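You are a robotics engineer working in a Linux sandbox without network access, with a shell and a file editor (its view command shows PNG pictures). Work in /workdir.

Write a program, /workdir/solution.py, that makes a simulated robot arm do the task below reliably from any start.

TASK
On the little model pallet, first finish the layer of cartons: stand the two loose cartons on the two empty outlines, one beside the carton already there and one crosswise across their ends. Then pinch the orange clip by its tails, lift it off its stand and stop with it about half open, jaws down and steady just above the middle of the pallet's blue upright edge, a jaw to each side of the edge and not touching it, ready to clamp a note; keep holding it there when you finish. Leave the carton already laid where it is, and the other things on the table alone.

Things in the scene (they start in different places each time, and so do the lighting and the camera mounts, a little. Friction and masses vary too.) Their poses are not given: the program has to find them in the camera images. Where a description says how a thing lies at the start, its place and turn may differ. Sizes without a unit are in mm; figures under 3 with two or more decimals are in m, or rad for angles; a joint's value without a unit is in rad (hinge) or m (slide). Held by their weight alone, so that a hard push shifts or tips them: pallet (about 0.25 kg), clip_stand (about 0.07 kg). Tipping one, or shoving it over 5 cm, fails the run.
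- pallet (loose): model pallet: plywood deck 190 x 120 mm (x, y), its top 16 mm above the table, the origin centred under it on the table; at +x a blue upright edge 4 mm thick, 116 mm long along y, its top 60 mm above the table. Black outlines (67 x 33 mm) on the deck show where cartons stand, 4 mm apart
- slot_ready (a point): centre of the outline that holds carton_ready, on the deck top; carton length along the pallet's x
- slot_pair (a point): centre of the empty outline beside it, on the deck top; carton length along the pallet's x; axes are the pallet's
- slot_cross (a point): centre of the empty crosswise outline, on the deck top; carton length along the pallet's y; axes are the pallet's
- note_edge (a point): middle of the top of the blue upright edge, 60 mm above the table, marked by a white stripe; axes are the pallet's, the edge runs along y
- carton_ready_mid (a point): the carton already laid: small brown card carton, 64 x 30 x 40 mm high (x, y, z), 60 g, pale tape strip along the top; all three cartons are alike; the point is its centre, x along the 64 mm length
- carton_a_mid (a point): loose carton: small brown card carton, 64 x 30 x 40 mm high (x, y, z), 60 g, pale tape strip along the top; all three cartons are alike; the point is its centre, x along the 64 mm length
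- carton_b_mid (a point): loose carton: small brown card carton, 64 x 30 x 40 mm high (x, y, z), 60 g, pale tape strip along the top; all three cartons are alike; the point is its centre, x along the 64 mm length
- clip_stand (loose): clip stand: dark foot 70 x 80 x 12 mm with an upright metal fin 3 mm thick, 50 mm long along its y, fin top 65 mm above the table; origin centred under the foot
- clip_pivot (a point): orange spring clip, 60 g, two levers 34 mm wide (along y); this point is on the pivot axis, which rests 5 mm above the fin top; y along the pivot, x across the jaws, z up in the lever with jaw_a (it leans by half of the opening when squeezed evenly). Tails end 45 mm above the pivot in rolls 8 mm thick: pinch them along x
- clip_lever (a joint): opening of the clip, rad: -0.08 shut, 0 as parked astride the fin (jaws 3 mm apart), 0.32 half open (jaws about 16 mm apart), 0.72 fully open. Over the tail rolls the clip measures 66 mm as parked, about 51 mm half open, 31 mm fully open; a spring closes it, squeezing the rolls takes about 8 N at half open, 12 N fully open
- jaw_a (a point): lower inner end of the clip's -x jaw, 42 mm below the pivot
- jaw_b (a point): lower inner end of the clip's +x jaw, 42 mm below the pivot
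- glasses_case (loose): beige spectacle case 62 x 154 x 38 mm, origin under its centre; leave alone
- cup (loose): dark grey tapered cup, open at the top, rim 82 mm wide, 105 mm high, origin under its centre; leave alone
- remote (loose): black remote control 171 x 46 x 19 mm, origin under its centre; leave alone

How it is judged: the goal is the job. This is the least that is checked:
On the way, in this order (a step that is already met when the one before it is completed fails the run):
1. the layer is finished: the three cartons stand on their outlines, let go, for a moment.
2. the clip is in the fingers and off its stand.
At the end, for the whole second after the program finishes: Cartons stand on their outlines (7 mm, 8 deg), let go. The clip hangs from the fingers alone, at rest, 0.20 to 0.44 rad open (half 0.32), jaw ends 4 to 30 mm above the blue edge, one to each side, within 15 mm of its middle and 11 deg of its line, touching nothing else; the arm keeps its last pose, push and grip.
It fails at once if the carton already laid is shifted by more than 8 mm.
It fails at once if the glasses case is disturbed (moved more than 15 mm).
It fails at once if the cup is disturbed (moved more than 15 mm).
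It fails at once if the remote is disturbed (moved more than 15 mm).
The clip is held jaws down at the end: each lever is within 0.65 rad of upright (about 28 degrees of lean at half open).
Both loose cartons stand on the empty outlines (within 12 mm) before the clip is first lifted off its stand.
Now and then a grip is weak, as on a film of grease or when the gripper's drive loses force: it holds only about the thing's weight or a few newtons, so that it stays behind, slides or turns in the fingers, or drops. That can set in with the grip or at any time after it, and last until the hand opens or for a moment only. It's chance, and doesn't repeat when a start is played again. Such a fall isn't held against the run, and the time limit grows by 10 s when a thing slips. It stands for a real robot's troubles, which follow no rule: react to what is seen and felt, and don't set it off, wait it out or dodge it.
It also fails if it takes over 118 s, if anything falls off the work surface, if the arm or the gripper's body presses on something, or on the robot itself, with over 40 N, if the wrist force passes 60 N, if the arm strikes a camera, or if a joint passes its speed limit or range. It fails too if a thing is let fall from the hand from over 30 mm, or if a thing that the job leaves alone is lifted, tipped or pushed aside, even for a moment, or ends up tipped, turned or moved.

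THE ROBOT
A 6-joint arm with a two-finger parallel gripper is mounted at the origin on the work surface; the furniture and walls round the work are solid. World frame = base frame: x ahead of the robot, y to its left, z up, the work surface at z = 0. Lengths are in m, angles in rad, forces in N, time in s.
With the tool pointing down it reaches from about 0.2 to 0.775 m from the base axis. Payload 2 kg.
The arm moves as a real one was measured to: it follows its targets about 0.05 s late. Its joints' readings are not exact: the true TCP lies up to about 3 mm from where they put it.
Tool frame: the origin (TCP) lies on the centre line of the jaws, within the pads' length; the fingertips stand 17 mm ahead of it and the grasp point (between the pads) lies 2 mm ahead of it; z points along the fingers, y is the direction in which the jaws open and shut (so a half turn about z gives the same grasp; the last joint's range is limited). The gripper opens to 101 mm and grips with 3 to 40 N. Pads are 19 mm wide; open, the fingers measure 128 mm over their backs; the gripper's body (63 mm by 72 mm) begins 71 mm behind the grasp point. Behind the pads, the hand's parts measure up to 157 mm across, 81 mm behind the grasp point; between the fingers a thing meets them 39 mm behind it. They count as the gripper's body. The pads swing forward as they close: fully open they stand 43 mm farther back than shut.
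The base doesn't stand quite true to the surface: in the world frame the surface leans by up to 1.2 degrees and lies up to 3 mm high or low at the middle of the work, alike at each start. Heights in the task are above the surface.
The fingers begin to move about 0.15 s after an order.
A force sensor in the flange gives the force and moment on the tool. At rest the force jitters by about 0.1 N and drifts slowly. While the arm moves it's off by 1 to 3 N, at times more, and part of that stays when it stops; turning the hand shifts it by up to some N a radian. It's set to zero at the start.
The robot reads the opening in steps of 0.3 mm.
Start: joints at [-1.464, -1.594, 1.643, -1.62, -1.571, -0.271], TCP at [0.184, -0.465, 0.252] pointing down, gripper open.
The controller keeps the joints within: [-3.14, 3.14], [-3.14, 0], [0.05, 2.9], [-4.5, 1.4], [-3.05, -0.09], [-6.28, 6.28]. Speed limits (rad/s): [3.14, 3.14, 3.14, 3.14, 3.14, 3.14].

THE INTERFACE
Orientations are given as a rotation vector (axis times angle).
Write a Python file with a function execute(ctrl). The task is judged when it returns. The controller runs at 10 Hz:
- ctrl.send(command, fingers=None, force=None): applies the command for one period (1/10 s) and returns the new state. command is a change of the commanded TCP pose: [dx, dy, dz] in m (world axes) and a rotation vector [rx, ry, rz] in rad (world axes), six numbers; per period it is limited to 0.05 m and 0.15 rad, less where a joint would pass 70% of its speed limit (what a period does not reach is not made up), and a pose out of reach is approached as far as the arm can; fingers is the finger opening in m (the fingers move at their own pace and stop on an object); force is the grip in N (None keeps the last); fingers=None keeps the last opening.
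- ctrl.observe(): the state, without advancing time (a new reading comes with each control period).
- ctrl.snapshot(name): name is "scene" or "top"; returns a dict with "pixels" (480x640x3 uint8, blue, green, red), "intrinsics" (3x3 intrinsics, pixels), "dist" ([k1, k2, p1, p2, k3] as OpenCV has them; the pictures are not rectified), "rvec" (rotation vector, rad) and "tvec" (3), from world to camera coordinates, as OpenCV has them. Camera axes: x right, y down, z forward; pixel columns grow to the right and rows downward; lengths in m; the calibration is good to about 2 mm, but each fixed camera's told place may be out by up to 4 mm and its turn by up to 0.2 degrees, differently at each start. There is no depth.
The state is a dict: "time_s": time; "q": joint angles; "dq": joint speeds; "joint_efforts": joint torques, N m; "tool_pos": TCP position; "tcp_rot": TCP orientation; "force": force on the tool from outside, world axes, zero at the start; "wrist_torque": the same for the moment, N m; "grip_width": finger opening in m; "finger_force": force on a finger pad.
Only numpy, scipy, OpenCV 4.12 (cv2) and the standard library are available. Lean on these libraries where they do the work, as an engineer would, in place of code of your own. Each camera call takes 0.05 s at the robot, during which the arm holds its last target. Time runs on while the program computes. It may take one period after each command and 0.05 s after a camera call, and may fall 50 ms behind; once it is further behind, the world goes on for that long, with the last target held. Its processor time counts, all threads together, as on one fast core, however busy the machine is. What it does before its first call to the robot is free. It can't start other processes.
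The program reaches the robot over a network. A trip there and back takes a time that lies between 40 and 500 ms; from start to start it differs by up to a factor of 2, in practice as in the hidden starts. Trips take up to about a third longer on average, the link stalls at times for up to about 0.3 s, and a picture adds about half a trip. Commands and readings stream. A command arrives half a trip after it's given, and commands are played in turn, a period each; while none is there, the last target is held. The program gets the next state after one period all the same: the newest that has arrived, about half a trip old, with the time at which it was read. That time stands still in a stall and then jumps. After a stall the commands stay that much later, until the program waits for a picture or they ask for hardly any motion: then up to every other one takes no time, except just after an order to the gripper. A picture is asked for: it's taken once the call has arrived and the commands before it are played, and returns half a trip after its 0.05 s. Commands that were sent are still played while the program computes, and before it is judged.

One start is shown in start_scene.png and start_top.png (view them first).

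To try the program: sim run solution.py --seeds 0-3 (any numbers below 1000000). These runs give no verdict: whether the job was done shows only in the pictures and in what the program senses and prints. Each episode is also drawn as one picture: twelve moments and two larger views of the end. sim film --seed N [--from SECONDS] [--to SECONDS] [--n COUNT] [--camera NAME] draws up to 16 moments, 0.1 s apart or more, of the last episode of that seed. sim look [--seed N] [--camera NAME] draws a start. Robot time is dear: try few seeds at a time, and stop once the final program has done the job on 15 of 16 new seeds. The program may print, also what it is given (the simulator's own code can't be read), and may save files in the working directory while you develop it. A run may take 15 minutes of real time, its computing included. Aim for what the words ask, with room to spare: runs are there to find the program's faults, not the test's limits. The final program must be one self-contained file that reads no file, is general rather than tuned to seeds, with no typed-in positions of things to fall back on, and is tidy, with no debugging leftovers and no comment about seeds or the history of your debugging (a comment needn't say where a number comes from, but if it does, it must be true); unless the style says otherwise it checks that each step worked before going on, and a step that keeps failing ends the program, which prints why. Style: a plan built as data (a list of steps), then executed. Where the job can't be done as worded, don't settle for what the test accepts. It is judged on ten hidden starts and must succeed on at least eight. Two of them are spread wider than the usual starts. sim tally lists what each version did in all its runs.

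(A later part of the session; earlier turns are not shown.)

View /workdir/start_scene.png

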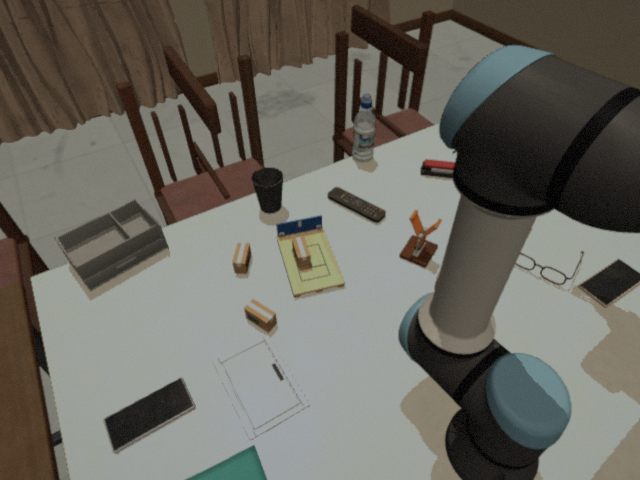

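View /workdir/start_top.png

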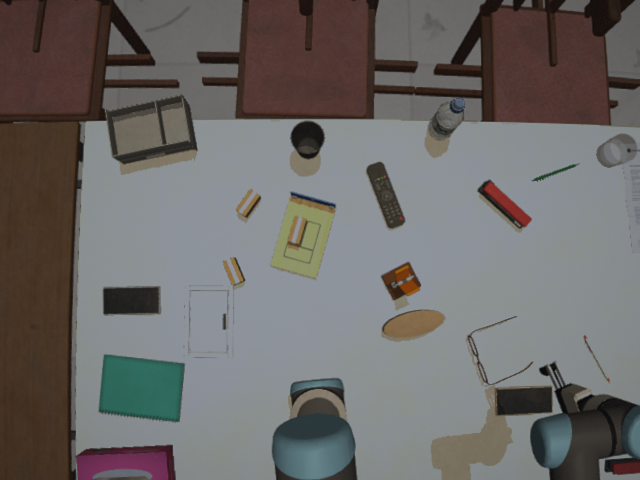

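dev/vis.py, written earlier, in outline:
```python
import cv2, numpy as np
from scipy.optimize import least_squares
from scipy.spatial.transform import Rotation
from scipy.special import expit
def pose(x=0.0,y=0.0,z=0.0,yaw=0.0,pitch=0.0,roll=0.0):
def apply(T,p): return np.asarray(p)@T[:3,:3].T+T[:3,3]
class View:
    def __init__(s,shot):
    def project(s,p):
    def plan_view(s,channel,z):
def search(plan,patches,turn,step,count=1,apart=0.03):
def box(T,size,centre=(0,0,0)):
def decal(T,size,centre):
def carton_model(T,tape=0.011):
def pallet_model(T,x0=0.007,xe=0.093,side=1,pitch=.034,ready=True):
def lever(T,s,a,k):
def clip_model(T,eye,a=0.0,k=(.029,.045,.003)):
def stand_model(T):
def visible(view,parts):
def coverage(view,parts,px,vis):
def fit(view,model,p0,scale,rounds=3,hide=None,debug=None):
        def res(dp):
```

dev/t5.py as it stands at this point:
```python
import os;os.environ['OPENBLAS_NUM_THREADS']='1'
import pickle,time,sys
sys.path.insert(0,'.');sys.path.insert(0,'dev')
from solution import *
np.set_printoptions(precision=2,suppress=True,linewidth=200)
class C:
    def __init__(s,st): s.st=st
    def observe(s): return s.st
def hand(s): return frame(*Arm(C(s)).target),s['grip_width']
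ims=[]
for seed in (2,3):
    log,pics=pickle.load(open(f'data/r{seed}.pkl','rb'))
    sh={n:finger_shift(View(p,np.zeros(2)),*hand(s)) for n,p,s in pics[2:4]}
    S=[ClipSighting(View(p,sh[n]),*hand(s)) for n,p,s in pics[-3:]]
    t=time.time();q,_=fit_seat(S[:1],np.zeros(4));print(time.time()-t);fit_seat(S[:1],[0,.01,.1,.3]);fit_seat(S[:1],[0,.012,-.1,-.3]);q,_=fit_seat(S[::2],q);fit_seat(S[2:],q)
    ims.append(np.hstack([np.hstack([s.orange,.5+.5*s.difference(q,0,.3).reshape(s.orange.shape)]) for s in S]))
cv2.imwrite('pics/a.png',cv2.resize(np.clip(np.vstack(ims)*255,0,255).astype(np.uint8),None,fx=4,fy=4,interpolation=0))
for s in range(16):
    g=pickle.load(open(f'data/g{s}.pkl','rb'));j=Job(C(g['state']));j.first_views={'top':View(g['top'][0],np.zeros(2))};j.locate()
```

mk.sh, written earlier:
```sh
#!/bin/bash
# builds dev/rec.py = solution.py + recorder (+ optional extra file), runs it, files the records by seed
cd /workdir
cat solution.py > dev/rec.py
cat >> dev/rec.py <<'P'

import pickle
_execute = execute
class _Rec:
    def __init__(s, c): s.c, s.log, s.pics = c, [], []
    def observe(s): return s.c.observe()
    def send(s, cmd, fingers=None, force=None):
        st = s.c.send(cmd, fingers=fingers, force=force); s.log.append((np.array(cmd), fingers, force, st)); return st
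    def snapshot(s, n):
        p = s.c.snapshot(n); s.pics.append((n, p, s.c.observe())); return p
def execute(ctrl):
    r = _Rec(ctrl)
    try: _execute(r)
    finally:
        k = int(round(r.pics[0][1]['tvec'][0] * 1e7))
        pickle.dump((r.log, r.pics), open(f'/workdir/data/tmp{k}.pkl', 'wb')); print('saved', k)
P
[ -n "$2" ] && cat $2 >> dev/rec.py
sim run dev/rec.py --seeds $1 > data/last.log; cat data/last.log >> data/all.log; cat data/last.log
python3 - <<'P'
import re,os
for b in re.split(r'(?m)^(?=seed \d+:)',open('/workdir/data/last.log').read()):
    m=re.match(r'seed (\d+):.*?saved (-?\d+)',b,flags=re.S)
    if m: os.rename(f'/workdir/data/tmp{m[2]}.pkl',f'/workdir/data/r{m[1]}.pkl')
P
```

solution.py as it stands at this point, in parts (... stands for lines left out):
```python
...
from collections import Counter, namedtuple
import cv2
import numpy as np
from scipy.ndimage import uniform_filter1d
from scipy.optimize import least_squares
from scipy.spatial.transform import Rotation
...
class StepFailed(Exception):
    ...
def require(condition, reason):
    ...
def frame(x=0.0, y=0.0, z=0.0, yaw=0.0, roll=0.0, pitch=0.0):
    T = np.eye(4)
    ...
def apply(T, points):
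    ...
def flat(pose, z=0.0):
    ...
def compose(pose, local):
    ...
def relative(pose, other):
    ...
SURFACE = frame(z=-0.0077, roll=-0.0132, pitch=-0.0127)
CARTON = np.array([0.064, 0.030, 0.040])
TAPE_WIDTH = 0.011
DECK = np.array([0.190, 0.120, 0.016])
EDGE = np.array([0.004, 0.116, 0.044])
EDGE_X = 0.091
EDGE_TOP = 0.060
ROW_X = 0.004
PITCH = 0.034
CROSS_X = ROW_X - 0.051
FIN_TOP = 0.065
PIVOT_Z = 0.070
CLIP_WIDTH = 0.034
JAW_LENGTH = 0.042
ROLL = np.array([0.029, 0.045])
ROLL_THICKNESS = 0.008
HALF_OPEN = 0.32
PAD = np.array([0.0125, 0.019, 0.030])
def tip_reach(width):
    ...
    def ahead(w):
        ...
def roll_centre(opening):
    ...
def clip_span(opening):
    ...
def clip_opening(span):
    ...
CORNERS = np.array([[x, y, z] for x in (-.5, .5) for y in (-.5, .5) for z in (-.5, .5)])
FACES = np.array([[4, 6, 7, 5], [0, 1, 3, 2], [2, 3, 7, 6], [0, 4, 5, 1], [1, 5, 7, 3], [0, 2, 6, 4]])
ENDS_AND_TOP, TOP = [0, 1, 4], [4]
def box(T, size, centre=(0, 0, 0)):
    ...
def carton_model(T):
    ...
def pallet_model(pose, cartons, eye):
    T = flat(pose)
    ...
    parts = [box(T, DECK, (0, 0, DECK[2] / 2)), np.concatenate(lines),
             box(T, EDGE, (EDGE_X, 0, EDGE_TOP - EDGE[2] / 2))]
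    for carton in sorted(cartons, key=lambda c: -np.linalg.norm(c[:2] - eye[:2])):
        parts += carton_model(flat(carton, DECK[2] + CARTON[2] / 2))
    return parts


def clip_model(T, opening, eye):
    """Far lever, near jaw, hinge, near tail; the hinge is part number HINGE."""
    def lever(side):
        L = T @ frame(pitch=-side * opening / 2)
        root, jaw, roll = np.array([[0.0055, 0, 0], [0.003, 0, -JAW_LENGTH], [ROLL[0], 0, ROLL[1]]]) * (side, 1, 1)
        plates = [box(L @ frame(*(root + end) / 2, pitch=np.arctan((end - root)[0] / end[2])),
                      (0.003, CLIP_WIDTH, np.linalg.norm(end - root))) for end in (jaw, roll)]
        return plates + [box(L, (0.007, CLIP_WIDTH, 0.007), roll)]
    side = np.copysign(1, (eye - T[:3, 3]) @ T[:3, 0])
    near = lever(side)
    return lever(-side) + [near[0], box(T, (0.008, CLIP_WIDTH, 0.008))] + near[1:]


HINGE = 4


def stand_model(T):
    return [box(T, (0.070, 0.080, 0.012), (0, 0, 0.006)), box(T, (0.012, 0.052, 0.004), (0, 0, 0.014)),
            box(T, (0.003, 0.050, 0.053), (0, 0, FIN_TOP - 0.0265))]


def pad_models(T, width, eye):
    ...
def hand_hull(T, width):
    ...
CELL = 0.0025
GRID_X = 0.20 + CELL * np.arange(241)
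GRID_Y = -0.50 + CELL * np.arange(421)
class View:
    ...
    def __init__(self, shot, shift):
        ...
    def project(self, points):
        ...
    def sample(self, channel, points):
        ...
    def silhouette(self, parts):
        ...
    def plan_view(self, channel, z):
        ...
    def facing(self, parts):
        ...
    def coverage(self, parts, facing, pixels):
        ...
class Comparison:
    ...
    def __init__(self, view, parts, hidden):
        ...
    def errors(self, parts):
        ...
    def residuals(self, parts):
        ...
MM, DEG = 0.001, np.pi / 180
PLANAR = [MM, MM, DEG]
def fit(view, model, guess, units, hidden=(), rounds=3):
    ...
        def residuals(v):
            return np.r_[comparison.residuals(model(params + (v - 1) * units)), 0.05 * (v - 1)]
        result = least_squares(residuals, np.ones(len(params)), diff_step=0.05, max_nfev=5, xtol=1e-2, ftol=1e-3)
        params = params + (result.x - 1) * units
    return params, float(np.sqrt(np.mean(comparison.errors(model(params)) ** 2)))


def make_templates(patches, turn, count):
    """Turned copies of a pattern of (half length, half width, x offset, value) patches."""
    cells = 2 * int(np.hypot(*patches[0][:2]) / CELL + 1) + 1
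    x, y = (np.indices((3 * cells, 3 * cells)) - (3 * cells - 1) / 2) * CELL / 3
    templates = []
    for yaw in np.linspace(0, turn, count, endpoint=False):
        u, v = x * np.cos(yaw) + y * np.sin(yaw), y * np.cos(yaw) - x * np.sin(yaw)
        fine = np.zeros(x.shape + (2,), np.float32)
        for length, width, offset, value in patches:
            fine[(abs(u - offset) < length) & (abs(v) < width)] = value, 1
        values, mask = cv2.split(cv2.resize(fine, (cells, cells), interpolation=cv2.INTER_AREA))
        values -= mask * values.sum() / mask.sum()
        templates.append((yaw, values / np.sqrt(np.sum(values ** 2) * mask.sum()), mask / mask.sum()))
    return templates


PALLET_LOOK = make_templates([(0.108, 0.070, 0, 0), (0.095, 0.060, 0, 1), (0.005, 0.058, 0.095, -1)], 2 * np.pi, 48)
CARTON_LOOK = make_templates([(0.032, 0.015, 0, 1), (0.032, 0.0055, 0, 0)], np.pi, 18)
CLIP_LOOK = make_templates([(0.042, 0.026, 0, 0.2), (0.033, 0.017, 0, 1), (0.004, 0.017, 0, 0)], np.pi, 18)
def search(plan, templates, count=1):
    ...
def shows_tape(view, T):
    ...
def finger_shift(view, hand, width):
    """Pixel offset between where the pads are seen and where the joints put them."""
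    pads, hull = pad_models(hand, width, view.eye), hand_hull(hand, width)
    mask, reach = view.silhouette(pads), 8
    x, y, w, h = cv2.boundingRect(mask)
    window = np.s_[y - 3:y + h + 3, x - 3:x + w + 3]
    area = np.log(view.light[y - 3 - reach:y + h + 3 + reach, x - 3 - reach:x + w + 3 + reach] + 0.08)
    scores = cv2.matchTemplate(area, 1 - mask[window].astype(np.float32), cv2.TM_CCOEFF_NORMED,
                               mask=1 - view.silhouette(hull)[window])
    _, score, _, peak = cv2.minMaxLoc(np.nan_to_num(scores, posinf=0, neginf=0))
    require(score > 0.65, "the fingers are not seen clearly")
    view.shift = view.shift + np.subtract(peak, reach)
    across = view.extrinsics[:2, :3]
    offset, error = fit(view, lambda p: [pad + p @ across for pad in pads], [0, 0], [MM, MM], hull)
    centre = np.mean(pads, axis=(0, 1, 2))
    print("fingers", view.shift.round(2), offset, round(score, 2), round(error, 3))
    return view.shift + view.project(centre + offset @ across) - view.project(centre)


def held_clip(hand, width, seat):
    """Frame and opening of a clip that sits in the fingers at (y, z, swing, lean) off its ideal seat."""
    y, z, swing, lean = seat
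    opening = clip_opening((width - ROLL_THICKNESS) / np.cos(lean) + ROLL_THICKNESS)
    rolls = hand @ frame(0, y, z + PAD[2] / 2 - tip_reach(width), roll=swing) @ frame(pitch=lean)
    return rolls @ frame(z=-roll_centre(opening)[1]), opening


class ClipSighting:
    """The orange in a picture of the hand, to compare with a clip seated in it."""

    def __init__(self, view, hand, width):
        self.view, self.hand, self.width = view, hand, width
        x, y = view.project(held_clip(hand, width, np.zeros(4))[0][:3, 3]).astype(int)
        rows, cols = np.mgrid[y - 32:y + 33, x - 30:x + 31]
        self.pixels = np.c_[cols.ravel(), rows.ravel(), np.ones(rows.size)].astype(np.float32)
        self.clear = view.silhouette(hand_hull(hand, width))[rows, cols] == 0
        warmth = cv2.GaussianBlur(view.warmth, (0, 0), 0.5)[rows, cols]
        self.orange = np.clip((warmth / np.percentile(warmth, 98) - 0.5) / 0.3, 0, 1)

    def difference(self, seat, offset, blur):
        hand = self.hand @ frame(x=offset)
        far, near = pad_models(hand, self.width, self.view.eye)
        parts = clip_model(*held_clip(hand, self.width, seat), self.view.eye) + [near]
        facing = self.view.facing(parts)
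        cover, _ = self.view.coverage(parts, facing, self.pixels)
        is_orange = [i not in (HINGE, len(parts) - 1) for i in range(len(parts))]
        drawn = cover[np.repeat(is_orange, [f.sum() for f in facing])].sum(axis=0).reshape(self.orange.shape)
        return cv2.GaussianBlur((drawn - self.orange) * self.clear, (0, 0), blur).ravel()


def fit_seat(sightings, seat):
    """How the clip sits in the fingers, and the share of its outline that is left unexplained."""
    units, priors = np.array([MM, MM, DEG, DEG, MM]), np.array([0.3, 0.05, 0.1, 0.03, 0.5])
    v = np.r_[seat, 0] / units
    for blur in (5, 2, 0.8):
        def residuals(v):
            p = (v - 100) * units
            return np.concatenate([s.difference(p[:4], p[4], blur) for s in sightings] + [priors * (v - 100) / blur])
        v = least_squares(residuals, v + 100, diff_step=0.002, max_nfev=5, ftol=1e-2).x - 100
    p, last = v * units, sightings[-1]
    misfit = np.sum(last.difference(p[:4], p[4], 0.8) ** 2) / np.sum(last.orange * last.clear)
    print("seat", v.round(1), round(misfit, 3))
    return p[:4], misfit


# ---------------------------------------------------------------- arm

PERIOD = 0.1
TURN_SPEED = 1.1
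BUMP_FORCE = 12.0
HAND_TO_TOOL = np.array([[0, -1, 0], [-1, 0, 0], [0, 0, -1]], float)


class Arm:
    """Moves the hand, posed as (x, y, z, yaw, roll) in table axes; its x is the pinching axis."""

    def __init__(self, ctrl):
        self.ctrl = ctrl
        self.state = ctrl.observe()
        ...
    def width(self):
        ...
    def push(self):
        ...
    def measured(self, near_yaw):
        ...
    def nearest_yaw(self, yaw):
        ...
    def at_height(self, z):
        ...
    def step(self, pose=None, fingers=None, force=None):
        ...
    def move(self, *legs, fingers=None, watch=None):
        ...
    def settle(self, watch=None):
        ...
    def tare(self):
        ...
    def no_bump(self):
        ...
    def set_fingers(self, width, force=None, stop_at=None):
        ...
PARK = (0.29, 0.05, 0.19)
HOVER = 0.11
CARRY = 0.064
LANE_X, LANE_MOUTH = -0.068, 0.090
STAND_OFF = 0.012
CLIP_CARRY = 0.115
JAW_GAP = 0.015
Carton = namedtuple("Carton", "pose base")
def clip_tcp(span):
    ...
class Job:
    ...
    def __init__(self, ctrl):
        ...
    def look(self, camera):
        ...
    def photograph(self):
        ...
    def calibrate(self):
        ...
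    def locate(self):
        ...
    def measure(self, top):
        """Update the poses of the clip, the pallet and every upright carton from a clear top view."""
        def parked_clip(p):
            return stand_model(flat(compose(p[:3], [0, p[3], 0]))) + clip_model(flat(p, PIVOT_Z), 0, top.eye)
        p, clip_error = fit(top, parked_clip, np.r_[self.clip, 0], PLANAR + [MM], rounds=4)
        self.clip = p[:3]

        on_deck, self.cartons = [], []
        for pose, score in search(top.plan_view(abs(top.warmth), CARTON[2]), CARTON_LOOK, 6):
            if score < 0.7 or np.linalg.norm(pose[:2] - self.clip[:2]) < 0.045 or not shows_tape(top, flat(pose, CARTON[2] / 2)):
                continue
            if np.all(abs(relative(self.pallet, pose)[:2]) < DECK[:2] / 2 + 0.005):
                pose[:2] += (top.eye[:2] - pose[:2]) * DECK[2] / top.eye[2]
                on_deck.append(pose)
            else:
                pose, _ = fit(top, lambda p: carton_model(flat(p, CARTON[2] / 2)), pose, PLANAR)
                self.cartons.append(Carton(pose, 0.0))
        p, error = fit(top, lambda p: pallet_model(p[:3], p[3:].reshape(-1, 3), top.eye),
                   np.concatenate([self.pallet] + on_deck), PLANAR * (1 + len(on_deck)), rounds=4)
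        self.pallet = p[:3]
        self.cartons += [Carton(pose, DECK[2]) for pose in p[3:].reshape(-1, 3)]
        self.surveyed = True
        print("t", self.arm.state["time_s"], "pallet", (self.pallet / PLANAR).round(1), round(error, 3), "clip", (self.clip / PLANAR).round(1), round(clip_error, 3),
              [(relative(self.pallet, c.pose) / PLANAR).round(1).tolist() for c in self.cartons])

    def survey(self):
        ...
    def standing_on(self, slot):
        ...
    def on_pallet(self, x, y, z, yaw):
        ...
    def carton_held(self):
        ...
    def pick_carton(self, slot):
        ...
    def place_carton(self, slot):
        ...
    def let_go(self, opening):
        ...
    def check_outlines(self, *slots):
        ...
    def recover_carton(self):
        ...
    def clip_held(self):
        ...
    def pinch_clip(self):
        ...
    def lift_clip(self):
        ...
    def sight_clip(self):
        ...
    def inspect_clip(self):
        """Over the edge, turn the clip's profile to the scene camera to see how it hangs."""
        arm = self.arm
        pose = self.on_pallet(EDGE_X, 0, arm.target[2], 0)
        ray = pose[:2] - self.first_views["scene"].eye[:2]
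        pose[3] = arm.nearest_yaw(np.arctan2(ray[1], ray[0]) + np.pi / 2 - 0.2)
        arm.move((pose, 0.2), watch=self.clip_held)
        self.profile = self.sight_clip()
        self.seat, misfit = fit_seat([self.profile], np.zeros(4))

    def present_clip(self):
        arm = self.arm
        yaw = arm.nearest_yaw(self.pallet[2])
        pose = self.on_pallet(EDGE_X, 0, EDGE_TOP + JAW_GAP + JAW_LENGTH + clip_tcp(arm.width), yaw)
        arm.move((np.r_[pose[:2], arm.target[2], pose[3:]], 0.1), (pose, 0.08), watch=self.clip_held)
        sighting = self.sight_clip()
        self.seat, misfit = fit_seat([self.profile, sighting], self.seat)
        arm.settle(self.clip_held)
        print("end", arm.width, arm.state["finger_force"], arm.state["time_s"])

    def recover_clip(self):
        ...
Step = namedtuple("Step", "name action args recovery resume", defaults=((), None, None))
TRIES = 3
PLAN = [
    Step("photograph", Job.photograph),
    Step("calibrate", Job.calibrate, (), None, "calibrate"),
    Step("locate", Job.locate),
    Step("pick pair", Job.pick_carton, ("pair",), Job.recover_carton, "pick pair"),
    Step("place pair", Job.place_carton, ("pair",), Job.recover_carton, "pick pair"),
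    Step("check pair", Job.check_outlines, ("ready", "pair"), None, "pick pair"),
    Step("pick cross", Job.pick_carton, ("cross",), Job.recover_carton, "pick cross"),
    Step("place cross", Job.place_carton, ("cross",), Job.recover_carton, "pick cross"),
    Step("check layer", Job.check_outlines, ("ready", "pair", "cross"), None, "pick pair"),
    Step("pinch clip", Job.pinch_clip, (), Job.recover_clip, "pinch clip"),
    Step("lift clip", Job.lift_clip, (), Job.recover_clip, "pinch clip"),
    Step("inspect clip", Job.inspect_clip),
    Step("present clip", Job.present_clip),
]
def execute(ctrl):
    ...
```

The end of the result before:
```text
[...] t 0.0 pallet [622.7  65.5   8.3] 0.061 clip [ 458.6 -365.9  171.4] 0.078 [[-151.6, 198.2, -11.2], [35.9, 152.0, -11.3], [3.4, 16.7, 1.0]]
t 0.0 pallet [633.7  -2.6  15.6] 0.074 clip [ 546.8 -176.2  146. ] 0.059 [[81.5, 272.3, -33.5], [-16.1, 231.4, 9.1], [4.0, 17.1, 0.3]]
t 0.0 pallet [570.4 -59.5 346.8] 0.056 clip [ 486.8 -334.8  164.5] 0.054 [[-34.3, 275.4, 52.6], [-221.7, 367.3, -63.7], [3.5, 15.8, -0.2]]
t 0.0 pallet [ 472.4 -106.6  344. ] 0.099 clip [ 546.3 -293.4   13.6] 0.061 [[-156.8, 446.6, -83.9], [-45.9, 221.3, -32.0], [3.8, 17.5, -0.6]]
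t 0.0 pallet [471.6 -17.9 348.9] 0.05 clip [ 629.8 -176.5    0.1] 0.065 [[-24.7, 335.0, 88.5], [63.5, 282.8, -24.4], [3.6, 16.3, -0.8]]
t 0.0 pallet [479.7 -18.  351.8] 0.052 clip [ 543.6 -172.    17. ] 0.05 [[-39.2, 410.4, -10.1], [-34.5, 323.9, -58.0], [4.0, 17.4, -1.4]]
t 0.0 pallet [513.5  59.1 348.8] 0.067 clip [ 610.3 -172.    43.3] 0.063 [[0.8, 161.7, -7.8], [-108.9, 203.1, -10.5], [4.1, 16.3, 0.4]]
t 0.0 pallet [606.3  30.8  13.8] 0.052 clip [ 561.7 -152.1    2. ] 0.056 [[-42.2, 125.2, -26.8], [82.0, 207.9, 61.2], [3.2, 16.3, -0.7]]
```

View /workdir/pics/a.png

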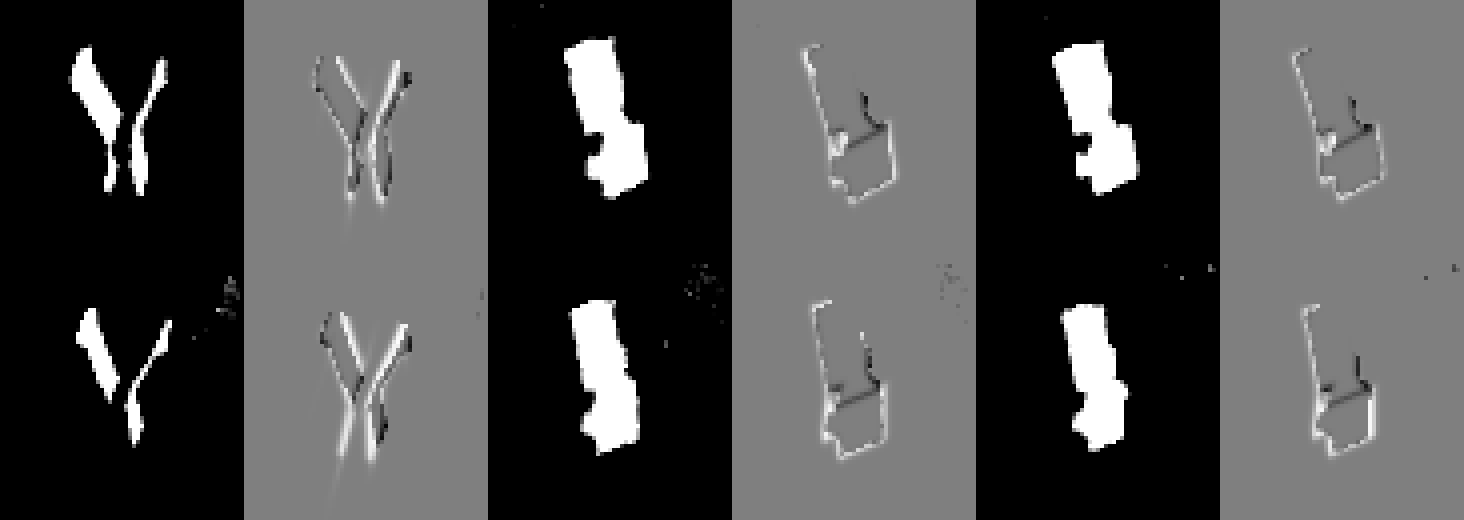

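```bash
cd /workdir; cat > dev/t6.py <<'E'
import os;os.environ['OPENBLAS_NUM_THREADS']='1'
import pickle,time,sys
sys.path.insert(0,'.');sys.path.insert(0,'dev')
from solution import *
from vis import show
np.set_printoptions(precision=1,suppress=True,linewidth=200)
class C:
    def __init__(s,st): s.st=st
    def observe(s): return s.st
def hand(s): return frame(*Arm(C(s)).target),s['grip_width']
def cm(T,opening,eye,k):
    def lever(side):
        L = T @ frame(pitch=-side * opening / 2)
        root, jaw, tail, roll = np.array([[k[0], 0, k[4]], [k[1], 0, -k[3]], [k[2],0,ROLL[1]],[ROLL[0], 0, ROLL[1]]]) * (side, 1, 1)
        plates = [box(L @ frame(*(root + end) / 2, pitch=np.arctan((end - root)[0] / (end-root)[2])),
                      (0.003, CLIP_WIDTH, np.linalg.norm(end - root))) for end in (jaw, tail)]
        return [box(L,(.003,CLIP_WIDTH,.006),(side*.003,0,-.039))]+plates + [box(L, (0.007, CLIP_WIDTH, 0.007), roll)]
    side = np.copysign(1, (eye - T[:3, 3]) @ T[:3, 0])
    near = lever(side)
    return lever(-side) + [box(T, (0.009, CLIP_WIDTH, 0.009))] + near
dbg=[]
def draw(v,parts,hid):
    c=Comparison(v,parts,hid);e=c.errors(parts);px=c.pixels[:,:2].astype(int)
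    syn=v.image*0.5;syn[px[:,1],px[:,0]]=c.seen-e
    x,y=px.mean(0).astype(int);w=np.s_[y-30:y+30,x-30:x+30];dbg.append((v.image[w],syn[w]))
k0=[.006,.004,.029,.039,0]
for seed in (2,3):
    log,pics=pickle.load(open(f'data/r{seed}.pkl','rb'))
    sh={n:finger_shift(View(p,np.zeros(2)),*hand(s)) for n,p,s in pics[2:4]}
    n,p,s=pics[-3];v=View(p,sh[n]);T,w=hand(s)
    def m(q):
        H=T@frame(x=q[2]);far,near=pad_models(H,w,v.eye)
        return [far]+cm(*held_clip(H,w,[0,q[0],0,q[1]]),v.eye,q[3:])+[near]
    q,e=fit(v,m,[0,0,0]+k0,[MM,DEG]+[MM]*6,hand_hull(T,w),rounds=5);print(q/([MM,DEG]+[MM]*6),e);draw(v,m(q),hand_hull(T,w))
for s in (6,14,13,11,1,12,15,0):
    g=pickle.load(open(f'data/g{s}.pkl','rb'));j=Job(C(g['state']));j.first_views={'top':View(g['top'][0],np.zeros(2))};j.locate()
    v=View(g['scene'][0],np.zeros(2));c=j.clip
    m=lambda q:stand_model(flat(compose([*q[:2],c[2]],[0,q[2],0])))+cm(flat([*q[:2],c[2]],PIVOT_Z),0,v.eye,q[3:])
    best=min((fit(v,lambda q:m(np.r_[q,0,k0]),c[:2]+d,[MM]*2,rounds=3) for d in ([0,0],[.004,0],[-.004,0],[0,.004],[0,-.004])),key=lambda r:r[1])[0]
    q,e=fit(v,m,np.r_[best,0,k0],[MM]*8,rounds=4);print('   ',q[2:]*1e3,e);draw(v,m(q),[])
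show(dbg,'pics/a.png',per=5,S=360)
E
python3 dev/t6.py | grep -v "^t "
```

View /workdir/pics/a.png

```text
fingers [ 1. -3.] [-0.  0.] 0.87 0.037
fingers [-2.  0.] [0. 0.] 0.89 0.043
[ 2.3 -1.  -1.5  3.4  4.6 32.8 42.2 -5. ] 0.06213542725262362
fingers [ 2. -2.] [0. 0.] 0.87 0.067
fingers [ 0. -3.] [-0.  0.] 0.78 0.041
[-1.4 -0.6  0.2  4.7  4.1 32.2 38.6 -2.1] 0.062438309861315655
    [-0.5  6.1  4.4 30.3 32.9  3.3] 0.05262663888497664
    [-1.9  5.2  4.8 30.5 36.2  0.1] 0.049323363421217056
    [-0.2  4.6  4.1 29.7 35.  -0.3] 0.07992115034239759
    [-0.9  3.6  1.6 29.6 36.4 -1.7] 0.07692551487951796
    [-0.5  4.1  2.6 27.7 35.6  1. ] 0.07583836671430984
    [-3.2  5.2 10.  29.1 32.6 -0.1] 0.06920444997593489
    [-0.6  5.7  9.8 28.3 30.1 -0.7] 0.08116206287618635
    [ 0.7  4.4  3.6 29.1 41.2 -1.6] 0.08020652636042219
```

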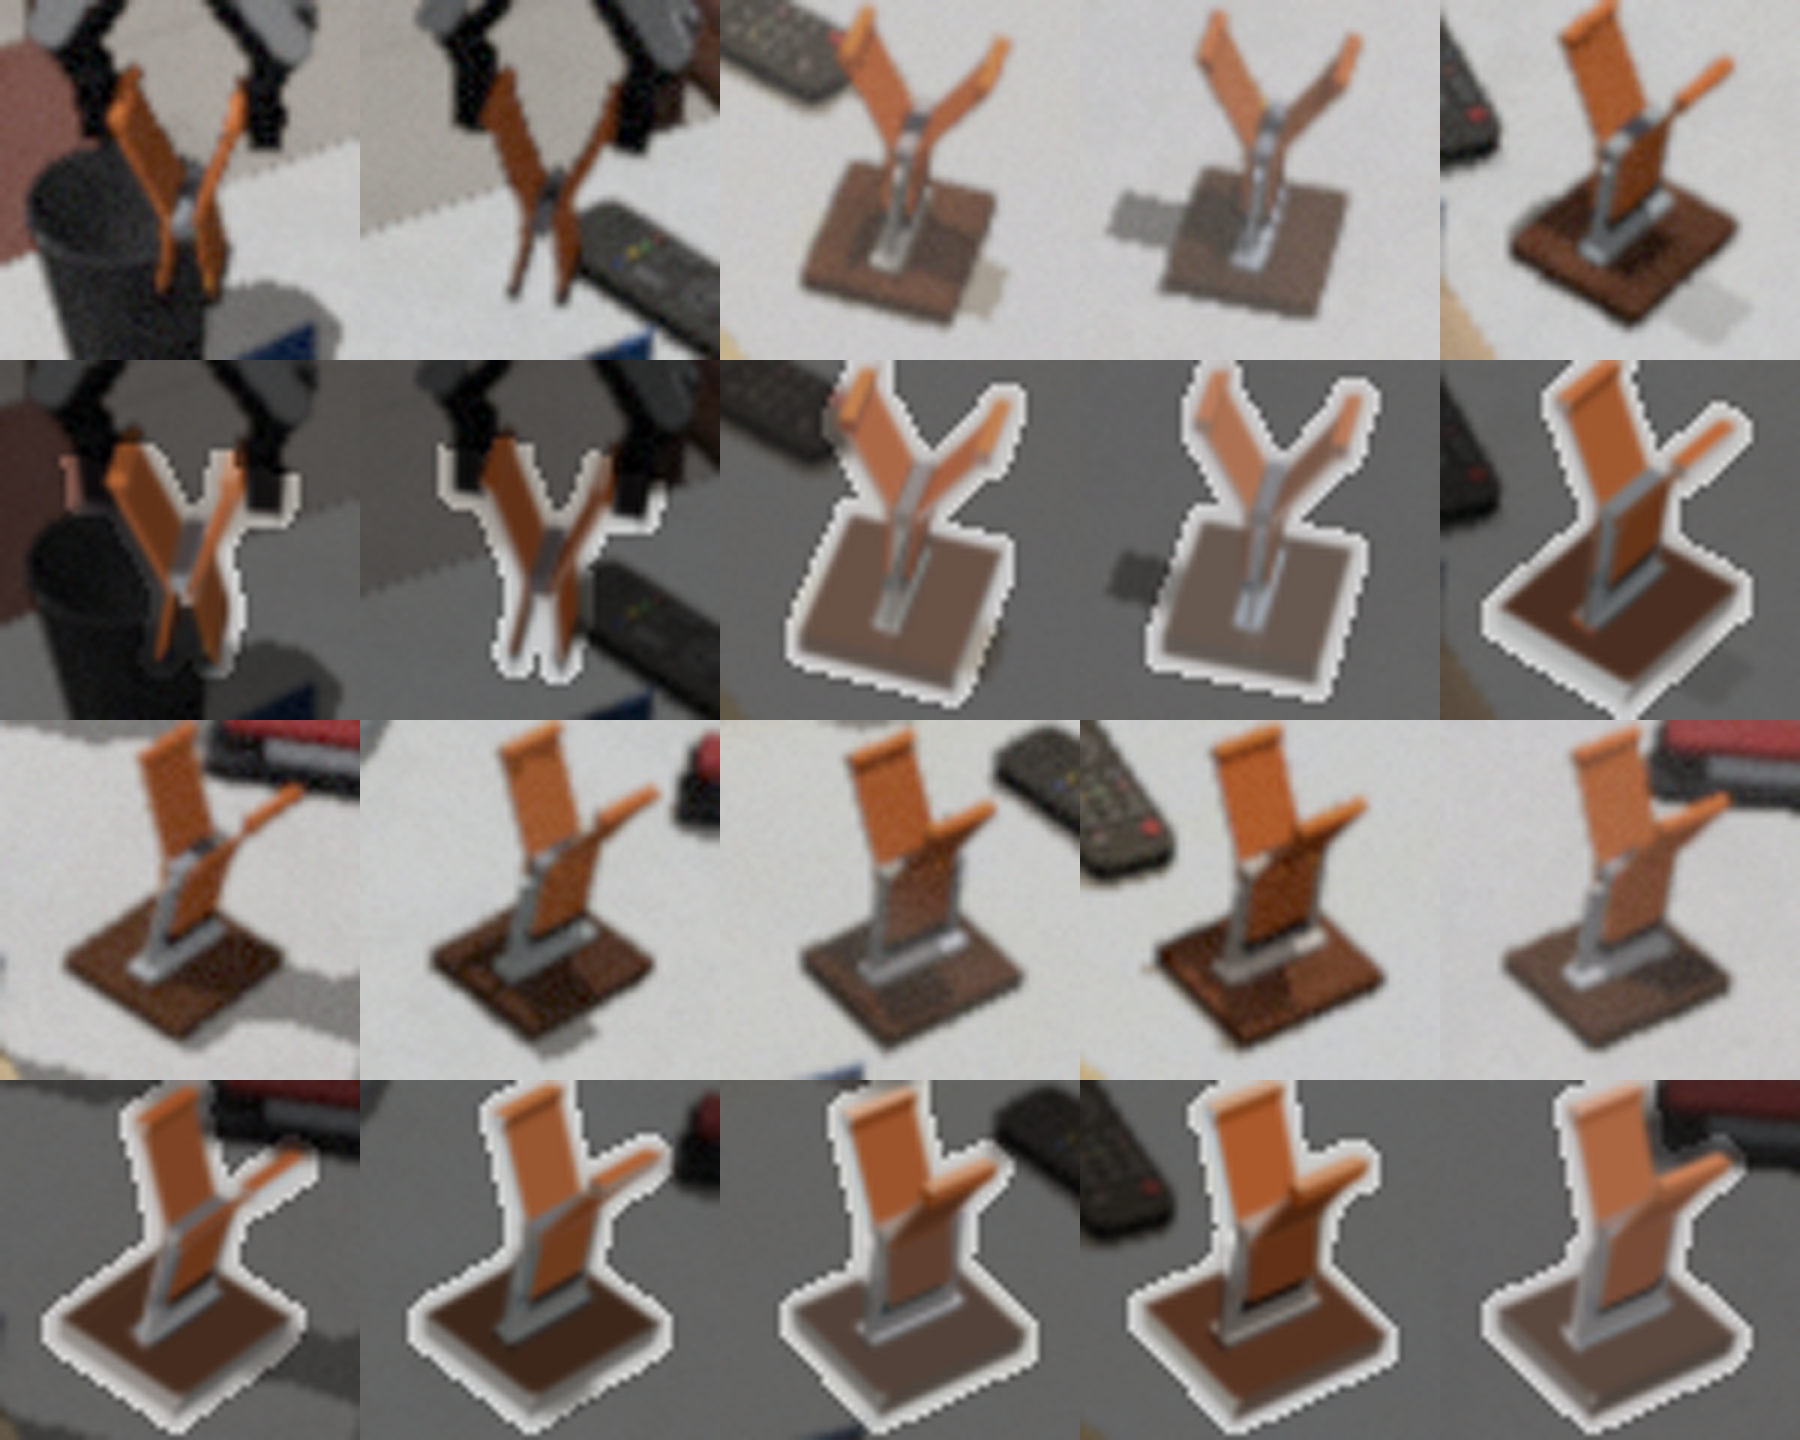

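```bash
cd /workdir; python3 - <<'E'
t=open('solution.py').read()
a=t.index("def clip_model");b=t.index("def stand_model")
t=t[:a]+'''def clip_model(T, opening, eye):
    """The far lever, the hinge and the near lever; a lever is a dark tip, a jaw, a tail and a roll."""
    def lever(side):
        L = T @ frame(pitch=-side * opening / 2)
        root, jaw, tail = np.array([[0.005, 0, 0], [0.0042, 0, -0.037], [0.0305, 0, ROLL[1]]]) * (side, 1, 1)
        plates = [box(L @ frame(*(root + end) / 2, pitch=np.arctan((end - root)[0] / end[2])),
                      (0.003, CLIP_WIDTH, np.linalg.norm(end - root))) for end in (jaw, tail)]
        tip = box(L, (0.003, CLIP_WIDTH, 0.006), (side * 0.003, 0, 0.003 - JAW_LENGTH))
        return [tip, *plates, box(L, (0.007, CLIP_WIDTH, 0.007), (side * ROLL[0], 0, ROLL[1]))]
    near = np.copysign(1, (eye - T[:3, 3]) @ T[:3, 0])
    return lever(-near) + [box(T, (0.008, CLIP_WIDTH, 0.008))] + lever(near)


ORANGE_PARTS = [False, True, True, True, False, False, True, True, True]


'''+t[b:]
a=t.index("def fit(");b=t.index("def make_templates")
t=t[:a]+'''def minimise(residuals, size):
    """A few least-squares steps from zero, for unknowns scaled to about a millimetre or a degree."""
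    origin = np.full(size, 10.0)  # least_squares sizes its steps by the distance from zero
    return least_squares(lambda v: residuals(v - origin), origin, diff_step=0.01, max_nfev=5, xtol=2e-3, ftol=1e-3).x - origin


def fit_views(scenes, guess, units, stiffness=0.0, rounds=3):
    """Adjust the parameters until, for each (view, model, hidden parts), the model looks like the picture.

    stiffness pulls each parameter towards zero."""
    params, units = np.array(guess, float), np.array(units)
    for _ in range(rounds):
        pairs = [(Comparison(view, model(params), hidden), model) for view, model, hidden in scenes]

        def residuals(v):
            p = params + v * units
            return np.concatenate([c.residuals(model(p)) for c, model in pairs] + [0.05 * v, stiffness * p / units])
        params = params + minimise(residuals, len(params)) * units
    return params


def fit(view, model, guess, units, hidden=(), rounds=3):
    return fit_views([(view, model, hidden)], guess, units, rounds=rounds)


'''+t[b:]
t=t.replace("offset, error = fit(view, lambda p: [pad","offset = fit(view, lambda p: [pad").replace('''    print("fingers", view.shift.round(2), offset, round(score, 2), round(error, 3))''','''    print("fingers", view.shift.round(2), offset.round(4), round(score, 2))''')
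t=t.replace("p, clip_error = fit(","p = fit(").replace("pose, _ = fit(","pose = fit(").replace("p, error = fit(top","p = fit(top").replace(", round(error, 3), \"clip\"",", \"clip\"").replace(" round(clip_error, 3),","")
a=t.index("def held_clip");b=t.index("# ---------------------------------------------------------------- arm")
t=t[:a]+'''def held_clip(hand, width, seat):
    """Frame and opening of a clip that sits in the fingers at (y, z, swing, lean) off its ideal seat."""
    y, z, swing, lean = seat
    opening = clip_opening((width - ROLL_THICKNESS) / np.cos(lean) + ROLL_THICKNESS)
    rolls = hand @ frame(0, y, z + PAD[2] / 2 - tip_reach(width), roll=swing) @ frame(pitch=lean)
    return rolls @ frame(z=-roll_centre(opening)[1]), opening


def jaw_ends(hand, width, seat):
    T, opening = held_clip(hand, width, seat)
    return np.array([apply(T @ frame(pitch=-s * opening / 2), [s * 0.0015, 0, -JAW_LENGTH]) for s in (-1, 1)])


class ClipSighting:
    """A picture of the hand with the clip; its parameters are the seat and the camera's error across the pads."""

    def __init__(self, view, hand, width):
        self.view, self.hand, self.width = view, hand, width
        self.hull = hand_hull(hand, width)
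        x, y = view.project(held_clip(hand, width, np.zeros(4))[0][:3, 3]).astype(int)
        rows, cols = np.mgrid[y - 32:y + 33, x - 30:x + 31]
        self.pixels = np.c_[cols.ravel(), rows.ravel(), np.ones(rows.size)].astype(np.float32)
        self.clear = view.silhouette(self.hull)[rows, cols] == 0
        warmth = cv2.GaussianBlur(view.warmth, (0, 0), 0.5)[rows, cols]
        self.orange = np.clip((warmth / np.percentile(warmth, 98) - 0.45) / 0.25, 0, 1)

    def model(self, p):
        hand = self.hand @ frame(x=p[4])
        far, near = pad_models(hand, self.width, self.view.eye)
        return [far] + clip_model(*held_clip(hand, self.width, p[:4]), self.view.eye) + [near]

    def orange_error(self, p, blur):
        parts = self.model(p)
        facing = self.view.facing(parts)
        cover, _ = self.view.coverage(parts, facing, self.pixels)
        drawn = cover[np.repeat([False, *ORANGE_PARTS, False], [f.sum() for f in facing])].sum(axis=0)
        return cv2.GaussianBlur((drawn.reshape(self.orange.shape) - self.orange) * self.clear, (0, 0), blur).ravel()


def fit_seat(sightings):
    """How the clip sits in the fingers: first from its blurred orange shape, then from its edges."""
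    units, stiffness = np.array([MM, MM, DEG, DEG, MM]), np.array([0.3, 0.05, 0.1, 0.03, 0.3])
    p = np.zeros(5)
    for blur in (5, 2):
        def residuals(v):
            return np.concatenate([s.orange_error(p + v * units, blur) for s in sightings] + [stiffness * (p / units + v) / blur])
        p = p + minimise(residuals, len(p)) * units
    p0 = p
    p = fit_views([(s.view, s.model, s.hull) for s in sightings], p, units, stiffness / 2, rounds=2)
    misfit = max(np.sum(s.orange_error(p, 1.5) ** 2) / (np.sum(s.orange * s.clear) + 1) for s in sightings)
    print("seat", (p0 / units).round(1), (p / units).round(1), round(misfit, 3))
    return p[:4], misfit


'''+t[b:]
t=t.replace("fit_seat([self.profile], np.zeros(4))","fit_seat([self.profile])").replace("fit_seat([self.profile, sighting], self.seat)","fit_seat([self.profile, sighting])")
open('solution.py','w').write(t)
E
cat > dev/t5.py <<'E'
import os;os.environ['OPENBLAS_NUM_THREADS']='1'
import pickle,time,sys
sys.path.insert(0,'.');sys.path.insert(0,'dev')
from solution import *
class C:
    def __init__(s,st): s.st=st
    def observe(s): return s.st
def hand(s): return frame(*Arm(C(s)).target),s['grip_width']
for seed in (2,3):
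    log,pics=pickle.load(open(f'data/r{seed}.pkl','rb'))
    sh={n:finger_shift(View(p,np.zeros(2)),*hand(s)) for n,p,s in pics[2:4]}
    S=[ClipSighting(View(p,sh[n]),*hand(s)) for n,p,s in pics[-3:]]
    t=time.time();fit_seat(S[:1]);print(time.time()-t);fit_seat(S[::2]);print(time.time()-t);fit_seat(S[2:])
for s in range(4):
    g=pickle.load(open(f'data/g{s}.pkl','rb'));j=Job(C(g['state']));j.first_views={'top':View(g['top'][0],np.zeros(2))};j.locate()
E
python3 dev/t5.py && dev/mk.sh 4-9
```

```text
fingers [ 1. -3.] [-0.0016  0.0006] 0.87
fingers [-2.  0.] [0.0011 0.0023] 0.89
seat [-0.6 -1.2  2.5 -1.2 -1. ] [ 0.6  0.3  1.8 -0.3 -1.2] 0.022
0.19566893577575684
seat [-2.9 -3.4 -0.1 -1.4 -0.2] [-2.1 -2.5 -0.2 -0.9 -0.7] 0.024
0.577686071395874
seat [-1.6 -0.8 -0.7 -1.4 -2. ] [-2.6 -3.3 -0.7 -1.9 -0.5] 0.008
fingers [ 2. -2.] [0.0008 0.0011] 0.87
fingers [ 0. -3.] [-0.001   0.0038] 0.78
seat [-1.9  1.5  5.4 -0.  -0. ] [ 0.6 -1.   2.5 -0.2  0.2] 0.105
0.266726016998291
seat [-3.  -1.   1.5 -1.5 -0.4] [ 0.2 -1.8  0.4 -0.7  0.1] 0.104
0.7433910369873047
seat [-1.5 -1.9 -0.8 -5.  -2.9] [ 0.4 -3.1 -1.  -3.1 -0.9] 0.034
t 0.0 pallet [583.2 119.3   3.1] clip [ 565.2 -295.9   -1.9] [[-128.6, 115.0, -11.8], [74.3, 156.0, 20.2], [3.5, 16.7, -1.0]]
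t 0.0 pallet [607.1 -22.7  15.4] clip [ 601.5 -266.1    7.8] [[-95.5, 285.1, -14.0], [94.6, 198.2, 88.4], [3.3, 16.4, -0.0]]
t 0.0 pallet [577.8  39.3   7.6] clip [ 522.1 -288.9   21.3] [[-114.5, 156.2, 43.0], [-6.3, 269.8, -79.8], [4.1, 17.0, 1.1]]
t 0.0 pallet [562.5 -64.7   2.9] clip [ 519.1 -266.4  136.6] [[121.8, 294.6, 87.7], [-11.9, 195.4, -46.1], [3.1, 17.0, -0.7]]
seed 4: ran (60.88 s, 4.07 s of it while the program computed)
  peaks (forces smoothed over 0.04 s; joint_speed as a share of its limit): {'wrist_N': 15.93, 'joint_speed': 0.5}
  printed:
    fingers [1. 0.] [-0.0018  0.0006] 0.88
    fingers [ 0. -2.] [0.0001 0.0024] 0.87
    t 5.8417 pallet [529.6  69.6 345.4] clip [ 514.1 -320.9   -1.5] [[-124.9, 134.7, 72.1], [-85.2, 302.9, -22.6], [4.2, 16.5, -0.6]]
    grip 0.0638 11.812168210744858 10.8
    low [0.2 1.  0.7] 15.4917
    released [0.1 0.1 1.1] 17.25
    t 20.075 pallet [529.2  69.6 345.4] clip [ 514.2 -320.9   -1.5] [[-85.0, 303.0, -22.5], [4.3, 16.7, -0.6], [2.4, -18.5, -0.3]]
    grip 0.0638 12.1876260638237 24.9333
    29.7 s: 'place cross' failed: the hand ran into something
    t 32.9417 pallet [529.4  69.5 345.4] clip [ 514.2 -320.9   -1.5] [[4.4, 16.7, -0.6], [2.6, -18.5, -0.2], [-60.1, 0.3, 89.7]]
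    grip 0.0638 10.495483428239822 37.1417
    low [0.3 0.2 0.7] 40.375
    released [-0.1 -0.   1.1] 42.0583
    t 44.6417 pallet [529.4  69.6 345.4] clip [ 514.2 -320.9   -1.5] [[4.6, 16.7, -0.6], [2.4, -18.5, -0.2], [-47.5, -0.1, 89.9]]
    pinch 0.051359 8.48295271396637 50.925
    seat [-2.3  1.7  3.8 -2.  -0.3] [ 0.3 -0.4  2.7 -0.7 -0.1] 0.108
    seat [-4.  -1.9  1.3 -2.6 -0.2] [-1.5 -2.9  0.1 -1.5  0.1] 0.104
    end 0.051359 7.519964575767517 59.1083
    done
    saved 400333
seed 5: ran (47.63 s, 3.06 s of it while the program computed)
  peaks (forces smoothed over 0.04 s; joint_speed as a share of its limit): {'wrist_N': 6.46, 'joint_speed': 0.56}
  printed:
    fingers [ 1. -3.] [-0.0007  0.003 ] 0.89
    fingers [-1. -3.] [-0.0003  0.0022] 0.86
    t 5.225 pallet [614.4  12.8   7.3] clip [ 486.7 -362.6  139.9] [[60.8, 243.7, 81.0], [-78.6, 332.7, -86.4], [5.1, 16.3, 1.1]]
    grip 0.0638 12.186180353164673 9.9333
    low [0.2 0.3 0.9] 15.2
    released [ 0.9 -0.1  1.4] 16.8333
    t 19.5583 pallet [614.2  12.9   7.2] clip [ 486.8 -362.7  139.8] [[-78.7, 332.6, -86.3], [0.7, -19.4, 0.8], [5.2, 16.2, 1.1]]
    grip 0.0638 11.847585439682007 23.9083
    low [-0.5  1.4  0.2] 28.8
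    released [-0.3  1.7  0.6] 30.425
    t 32.9833 pallet [614.1  13.1   7.1] clip [ 486.9 -362.7  139.8] [[0.7, -19.5, 1.0], [-48.9, 0.6, 89.8], [5.4, 16.0, 1.0]]
    pinch 0.051359 8.35289016366005 38.55
    seat [-0.7 -6.3  1.8 -0.5  0.8] [ 2.  -4.9  1.5 -0.  -0.2] 0.04
    seat [ 0.9 -4.4  0.9 -0.9  0.4] [ 2.3 -3.9  0.6 -0.4 -0.4] 0.04
    end 0.051359 7.5226990878582 46.0417
    done
    saved 399617
seed 6: ran (50.72 s, 3.08 s of it while the program computed)
  peaks (forces smoothed over 0.04 s; joint_speed as a share of its limit): {'wrist_N': 7.08, 'joint_speed': 0.43}
  printed:
    fingers [ 1. -2.] [0.0004 0.0007] 0.89
    fingers [-2. -3.] [0.0014 0.0018] 0.85
    t 6.1583 pallet [601.7 -16.2 355.8] clip [ 545.7 -175.1   36.9] [[-162.8, 383.2, -27.9], [-176.0, 235.2, 18.9], [5.0, 16.9, -0.1]]
    grip 0.0638 11.72174021601677 11.175
    low [0.2 1.6 0. ] 16.1583
    released [0.8 1.3 0. ] 17.875
    t 20.8833 pallet [601.4 -16.1 355.8] clip [ 545.7 -175.1   36.9] [[-162.7, 382.9, -27.8], [5.4, 16.8, -0.1], [2.5, -19.4, 0.1]]
    grip 0.0638 12.648786306381226 25.375
    low [-0.7 -0.6  0.5] 30.6833
    released [-1.  -1.   1.2] 32.45
    t 35.3 pallet [601.1 -16.1 355.8] clip [ 545.7 -175.1   36.9] [[5.8, 16.9, -0.1], [2.5, -19.3, -0.0], [-48.9, -0.4, -89.8]]
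    pinch 0.051359 8.896082639694214 41.9583
    seat [-1.7 -0.4  1.6 -1.7 -1.3] [ 0.7 -2.   3.3  0.2 -1.2] 0.084
    seat [-3.7 -2.6  0.5 -2.3 -1.2] [-0.6 -2.8 -0.4 -0.8 -1. ] 0.073
    end 0.051359 7.5222525000572205 48.9417
    done
    saved 122434
seed 7: ran (46.88 s, 3.32 s of it while the program computed)
  peaks (forces smoothed over 0.04 s; joint_speed as a share of its limit): {'wrist_N': 7.82, 'joint_speed': 0.44}
  printed:
    fingers [ 1. -3.] [-0.0005  0.0022] 0.88
    fingers [0. 0.] [0.0005 0.0019] 0.82
    t 5.1667 pallet [566.1  77.3 350.8] clip [ 558.2 -169.9  167.1] [[-92.3, 143.4, -79.6], [-156.5, 244.0, 55.2], [3.2, 16.9, 0.8]]
    grip 0.0638 12.044581174850464 10.325
    low [2.3 0.9 0.7] 15.2167
    released [2.3 0.8 0.8] 16.8333
    t 19.4667 pallet [565.9  77.4 350.8] clip [ 558.2 -169.8  167.1] [[-156.3, 243.9, 55.2], [3.2, 17.1, 0.8], [2.2, -15.2, -0.2]]
    grip 0.0638 10.639344602823257 23.6167
    low [ 0.8 -1.2 -0.4] 28.0833
    released [ 0.7 -0.7  0.1] 29.8083
    t 32.3167 pallet [565.9  77.5 350.7] clip [ 558.2 -169.8  167.1] [[3.5, 17.0, 0.8], [2.2, -15.2, -0.1], [-46.7, 0.5, -89.7]]
    pinch 0.051678 10.200715810060501 37.95
    seat [ 4.1 -3.7  0.5  2.1  0.6] [ 0.2 -1.2 -0.3  1.   1.2] 0.081
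    seat [ 1.5 -0.5  0.5  2.2  1.1] [-0.2 -0.9  1.3  1.6  1.1] 0.081
    end 0.051359 7.526372820138931 45.1833
    done
    saved 175496
seed 8: ran (46.96 s, 2.52 s of it while the program computed)
  peaks (forces smoothed over 0.04 s; joint_speed as a share of its limit): {'wrist_N': 7.57, 'joint_speed': 0.48}
  printed:
    fingers [ 2. -2.] [-0.0017  0.0023] 0.85
    fingers [-1. -3.] [0.0002 0.002 ] 0.78
    t 5.3667 pallet [620.2  68.8   8.3] clip [ 456.1 -362.9  171.5] [[35.9, 151.9, -11.3], [-151.5, 198.2, -11.2], [3.4, 16.6, 1.0]]
    grip 0.0638 12.16087594628334 10.35
    low [1.  0.3 0.1] 14.9667
    released [ 1.  -0.   0.5] 16.525
    t 19.325 pallet [620.2  68.7   8.3] clip [ 456.2 -362.9  171.5] [[-151.4, 198.3, -11.2], [2.2, -16.9, 1.7], [3.2, 16.8, 1.1]]
    grip 0.0638 11.899513006210327 23.2667
    low [ 0.1 -0.3 -0.4] 27.7
    released [-0.1 -0.6 -0.2] 29.2833
    t 31.9 pallet [620.1  68.7   8.2] clip [ 456.2 -362.9  171.5] [[1.9, -17.0, 1.9], [3.5, 16.7, 1.1], [-51.3, 1.5, -89.9]]
    pinch 0.051359 8.688264191150665 37.4333
    seat [-0.6 -3.1 -6.2  1.2  0.3] [ 0.5 -0.1 -2.1  0.  -0.8] 0.053
    seat [-0.2  0.2 -2.2  0.2 -0.7] [-0.2  0.  -0.8 -0.6 -1.2] 0.056
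    end 0.051359 7.522345930337906 45.3333
    done
    saved 381482
seed 9: ran (59.38 s, 3.27 s of it while the program computed)
  peaks (forces smoothed over 0.04 s; joint_speed as a share of its limit): {'wrist_N': 8.0, 'joint_speed': 0.38}
  printed:
    fingers [ 0. -5.] [-0.0002  0.002 ] 0.87
    fingers [-1. -1.] [0.0004 0.0018] 0.86
    t 5.425 pallet [623.2  -2.9  15.6] clip [ 536.7 -176.4  146.1] [[81.5, 271.9, -33.6], [-16.1, 231.2, 9.2], [4.1, 17.0, 0.3]]
    grip 0.0638 11.873384714126587 10.4083
    low [-0.2  0.2  0.5] 15.3333
    released [ 0.1 -0.2  0.9] 17.0083
    t 19.8417 pallet [622.7  -3.   15.6] clip [ 536.8 -176.4  146.2] [[81.8, 271.9, -33.6], [4.7, 17.0, 0.3], [-1.1, -18.0, -0.0]]
    19.8 s: 'check pair' failed: no carton stands on the pair outline
    grip 0.0638 11.985335648059845 24.0417
    low [2.4 0.5 0.1] 27.75
    released [ 2.3 -0.1  0.3] 29.4167
    t 32.2583 pallet [622.6  -3.   15.6] clip [ 536.8 -176.5  146.2] [[81.9, 271.9, -33.6], [4.8, 17.0, 0.3], [-0.4, -17.5, 0.0]]
    grip 0.0638 11.97451338171959 36.75
    low [ 0.6 -0.2  0.3] 41.5083
    released [ 0.5 -0.   0.6] 43.1417
    t 45.8417 pallet [622.5  -3.   15.6] clip [ 536.8 -176.5  146.2] [[5.0, 17.0, 0.3], [0.6, -17.5, -0.1], [-49.4, 0.7, -89.9]]
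    pinch 0.051359 8.529031723737717 51.0083
    seat [-1.5 -1.7  3.5 -1.8 -1.4] [ 1.8 -2.8  4.4 -0.5 -1.6] 0.107
    seat [-1.5 -2.6  0.8 -2.2 -1.4] [ 0.8 -3.6  0.5 -1.3 -1.4] 0.103
    end 0.051359 7.5212810933589935 57.575
    done
    saved 432224
seed 4 drawn, picture: /workdir/pics/film_26_4.png
seed 5 drawn, picture: /workdir/pics/film_26_5.png
seed 6 drawn, picture: /workdir/pics/film_26_6.png
seed 7 drawn, picture: /workdir/pics/film_26_7.png
seed 8 drawn, picture: /workdir/pics/film_26_8.png
seed 9 drawn, picture: /workdir/pics/film_26_9.png
6 run
```

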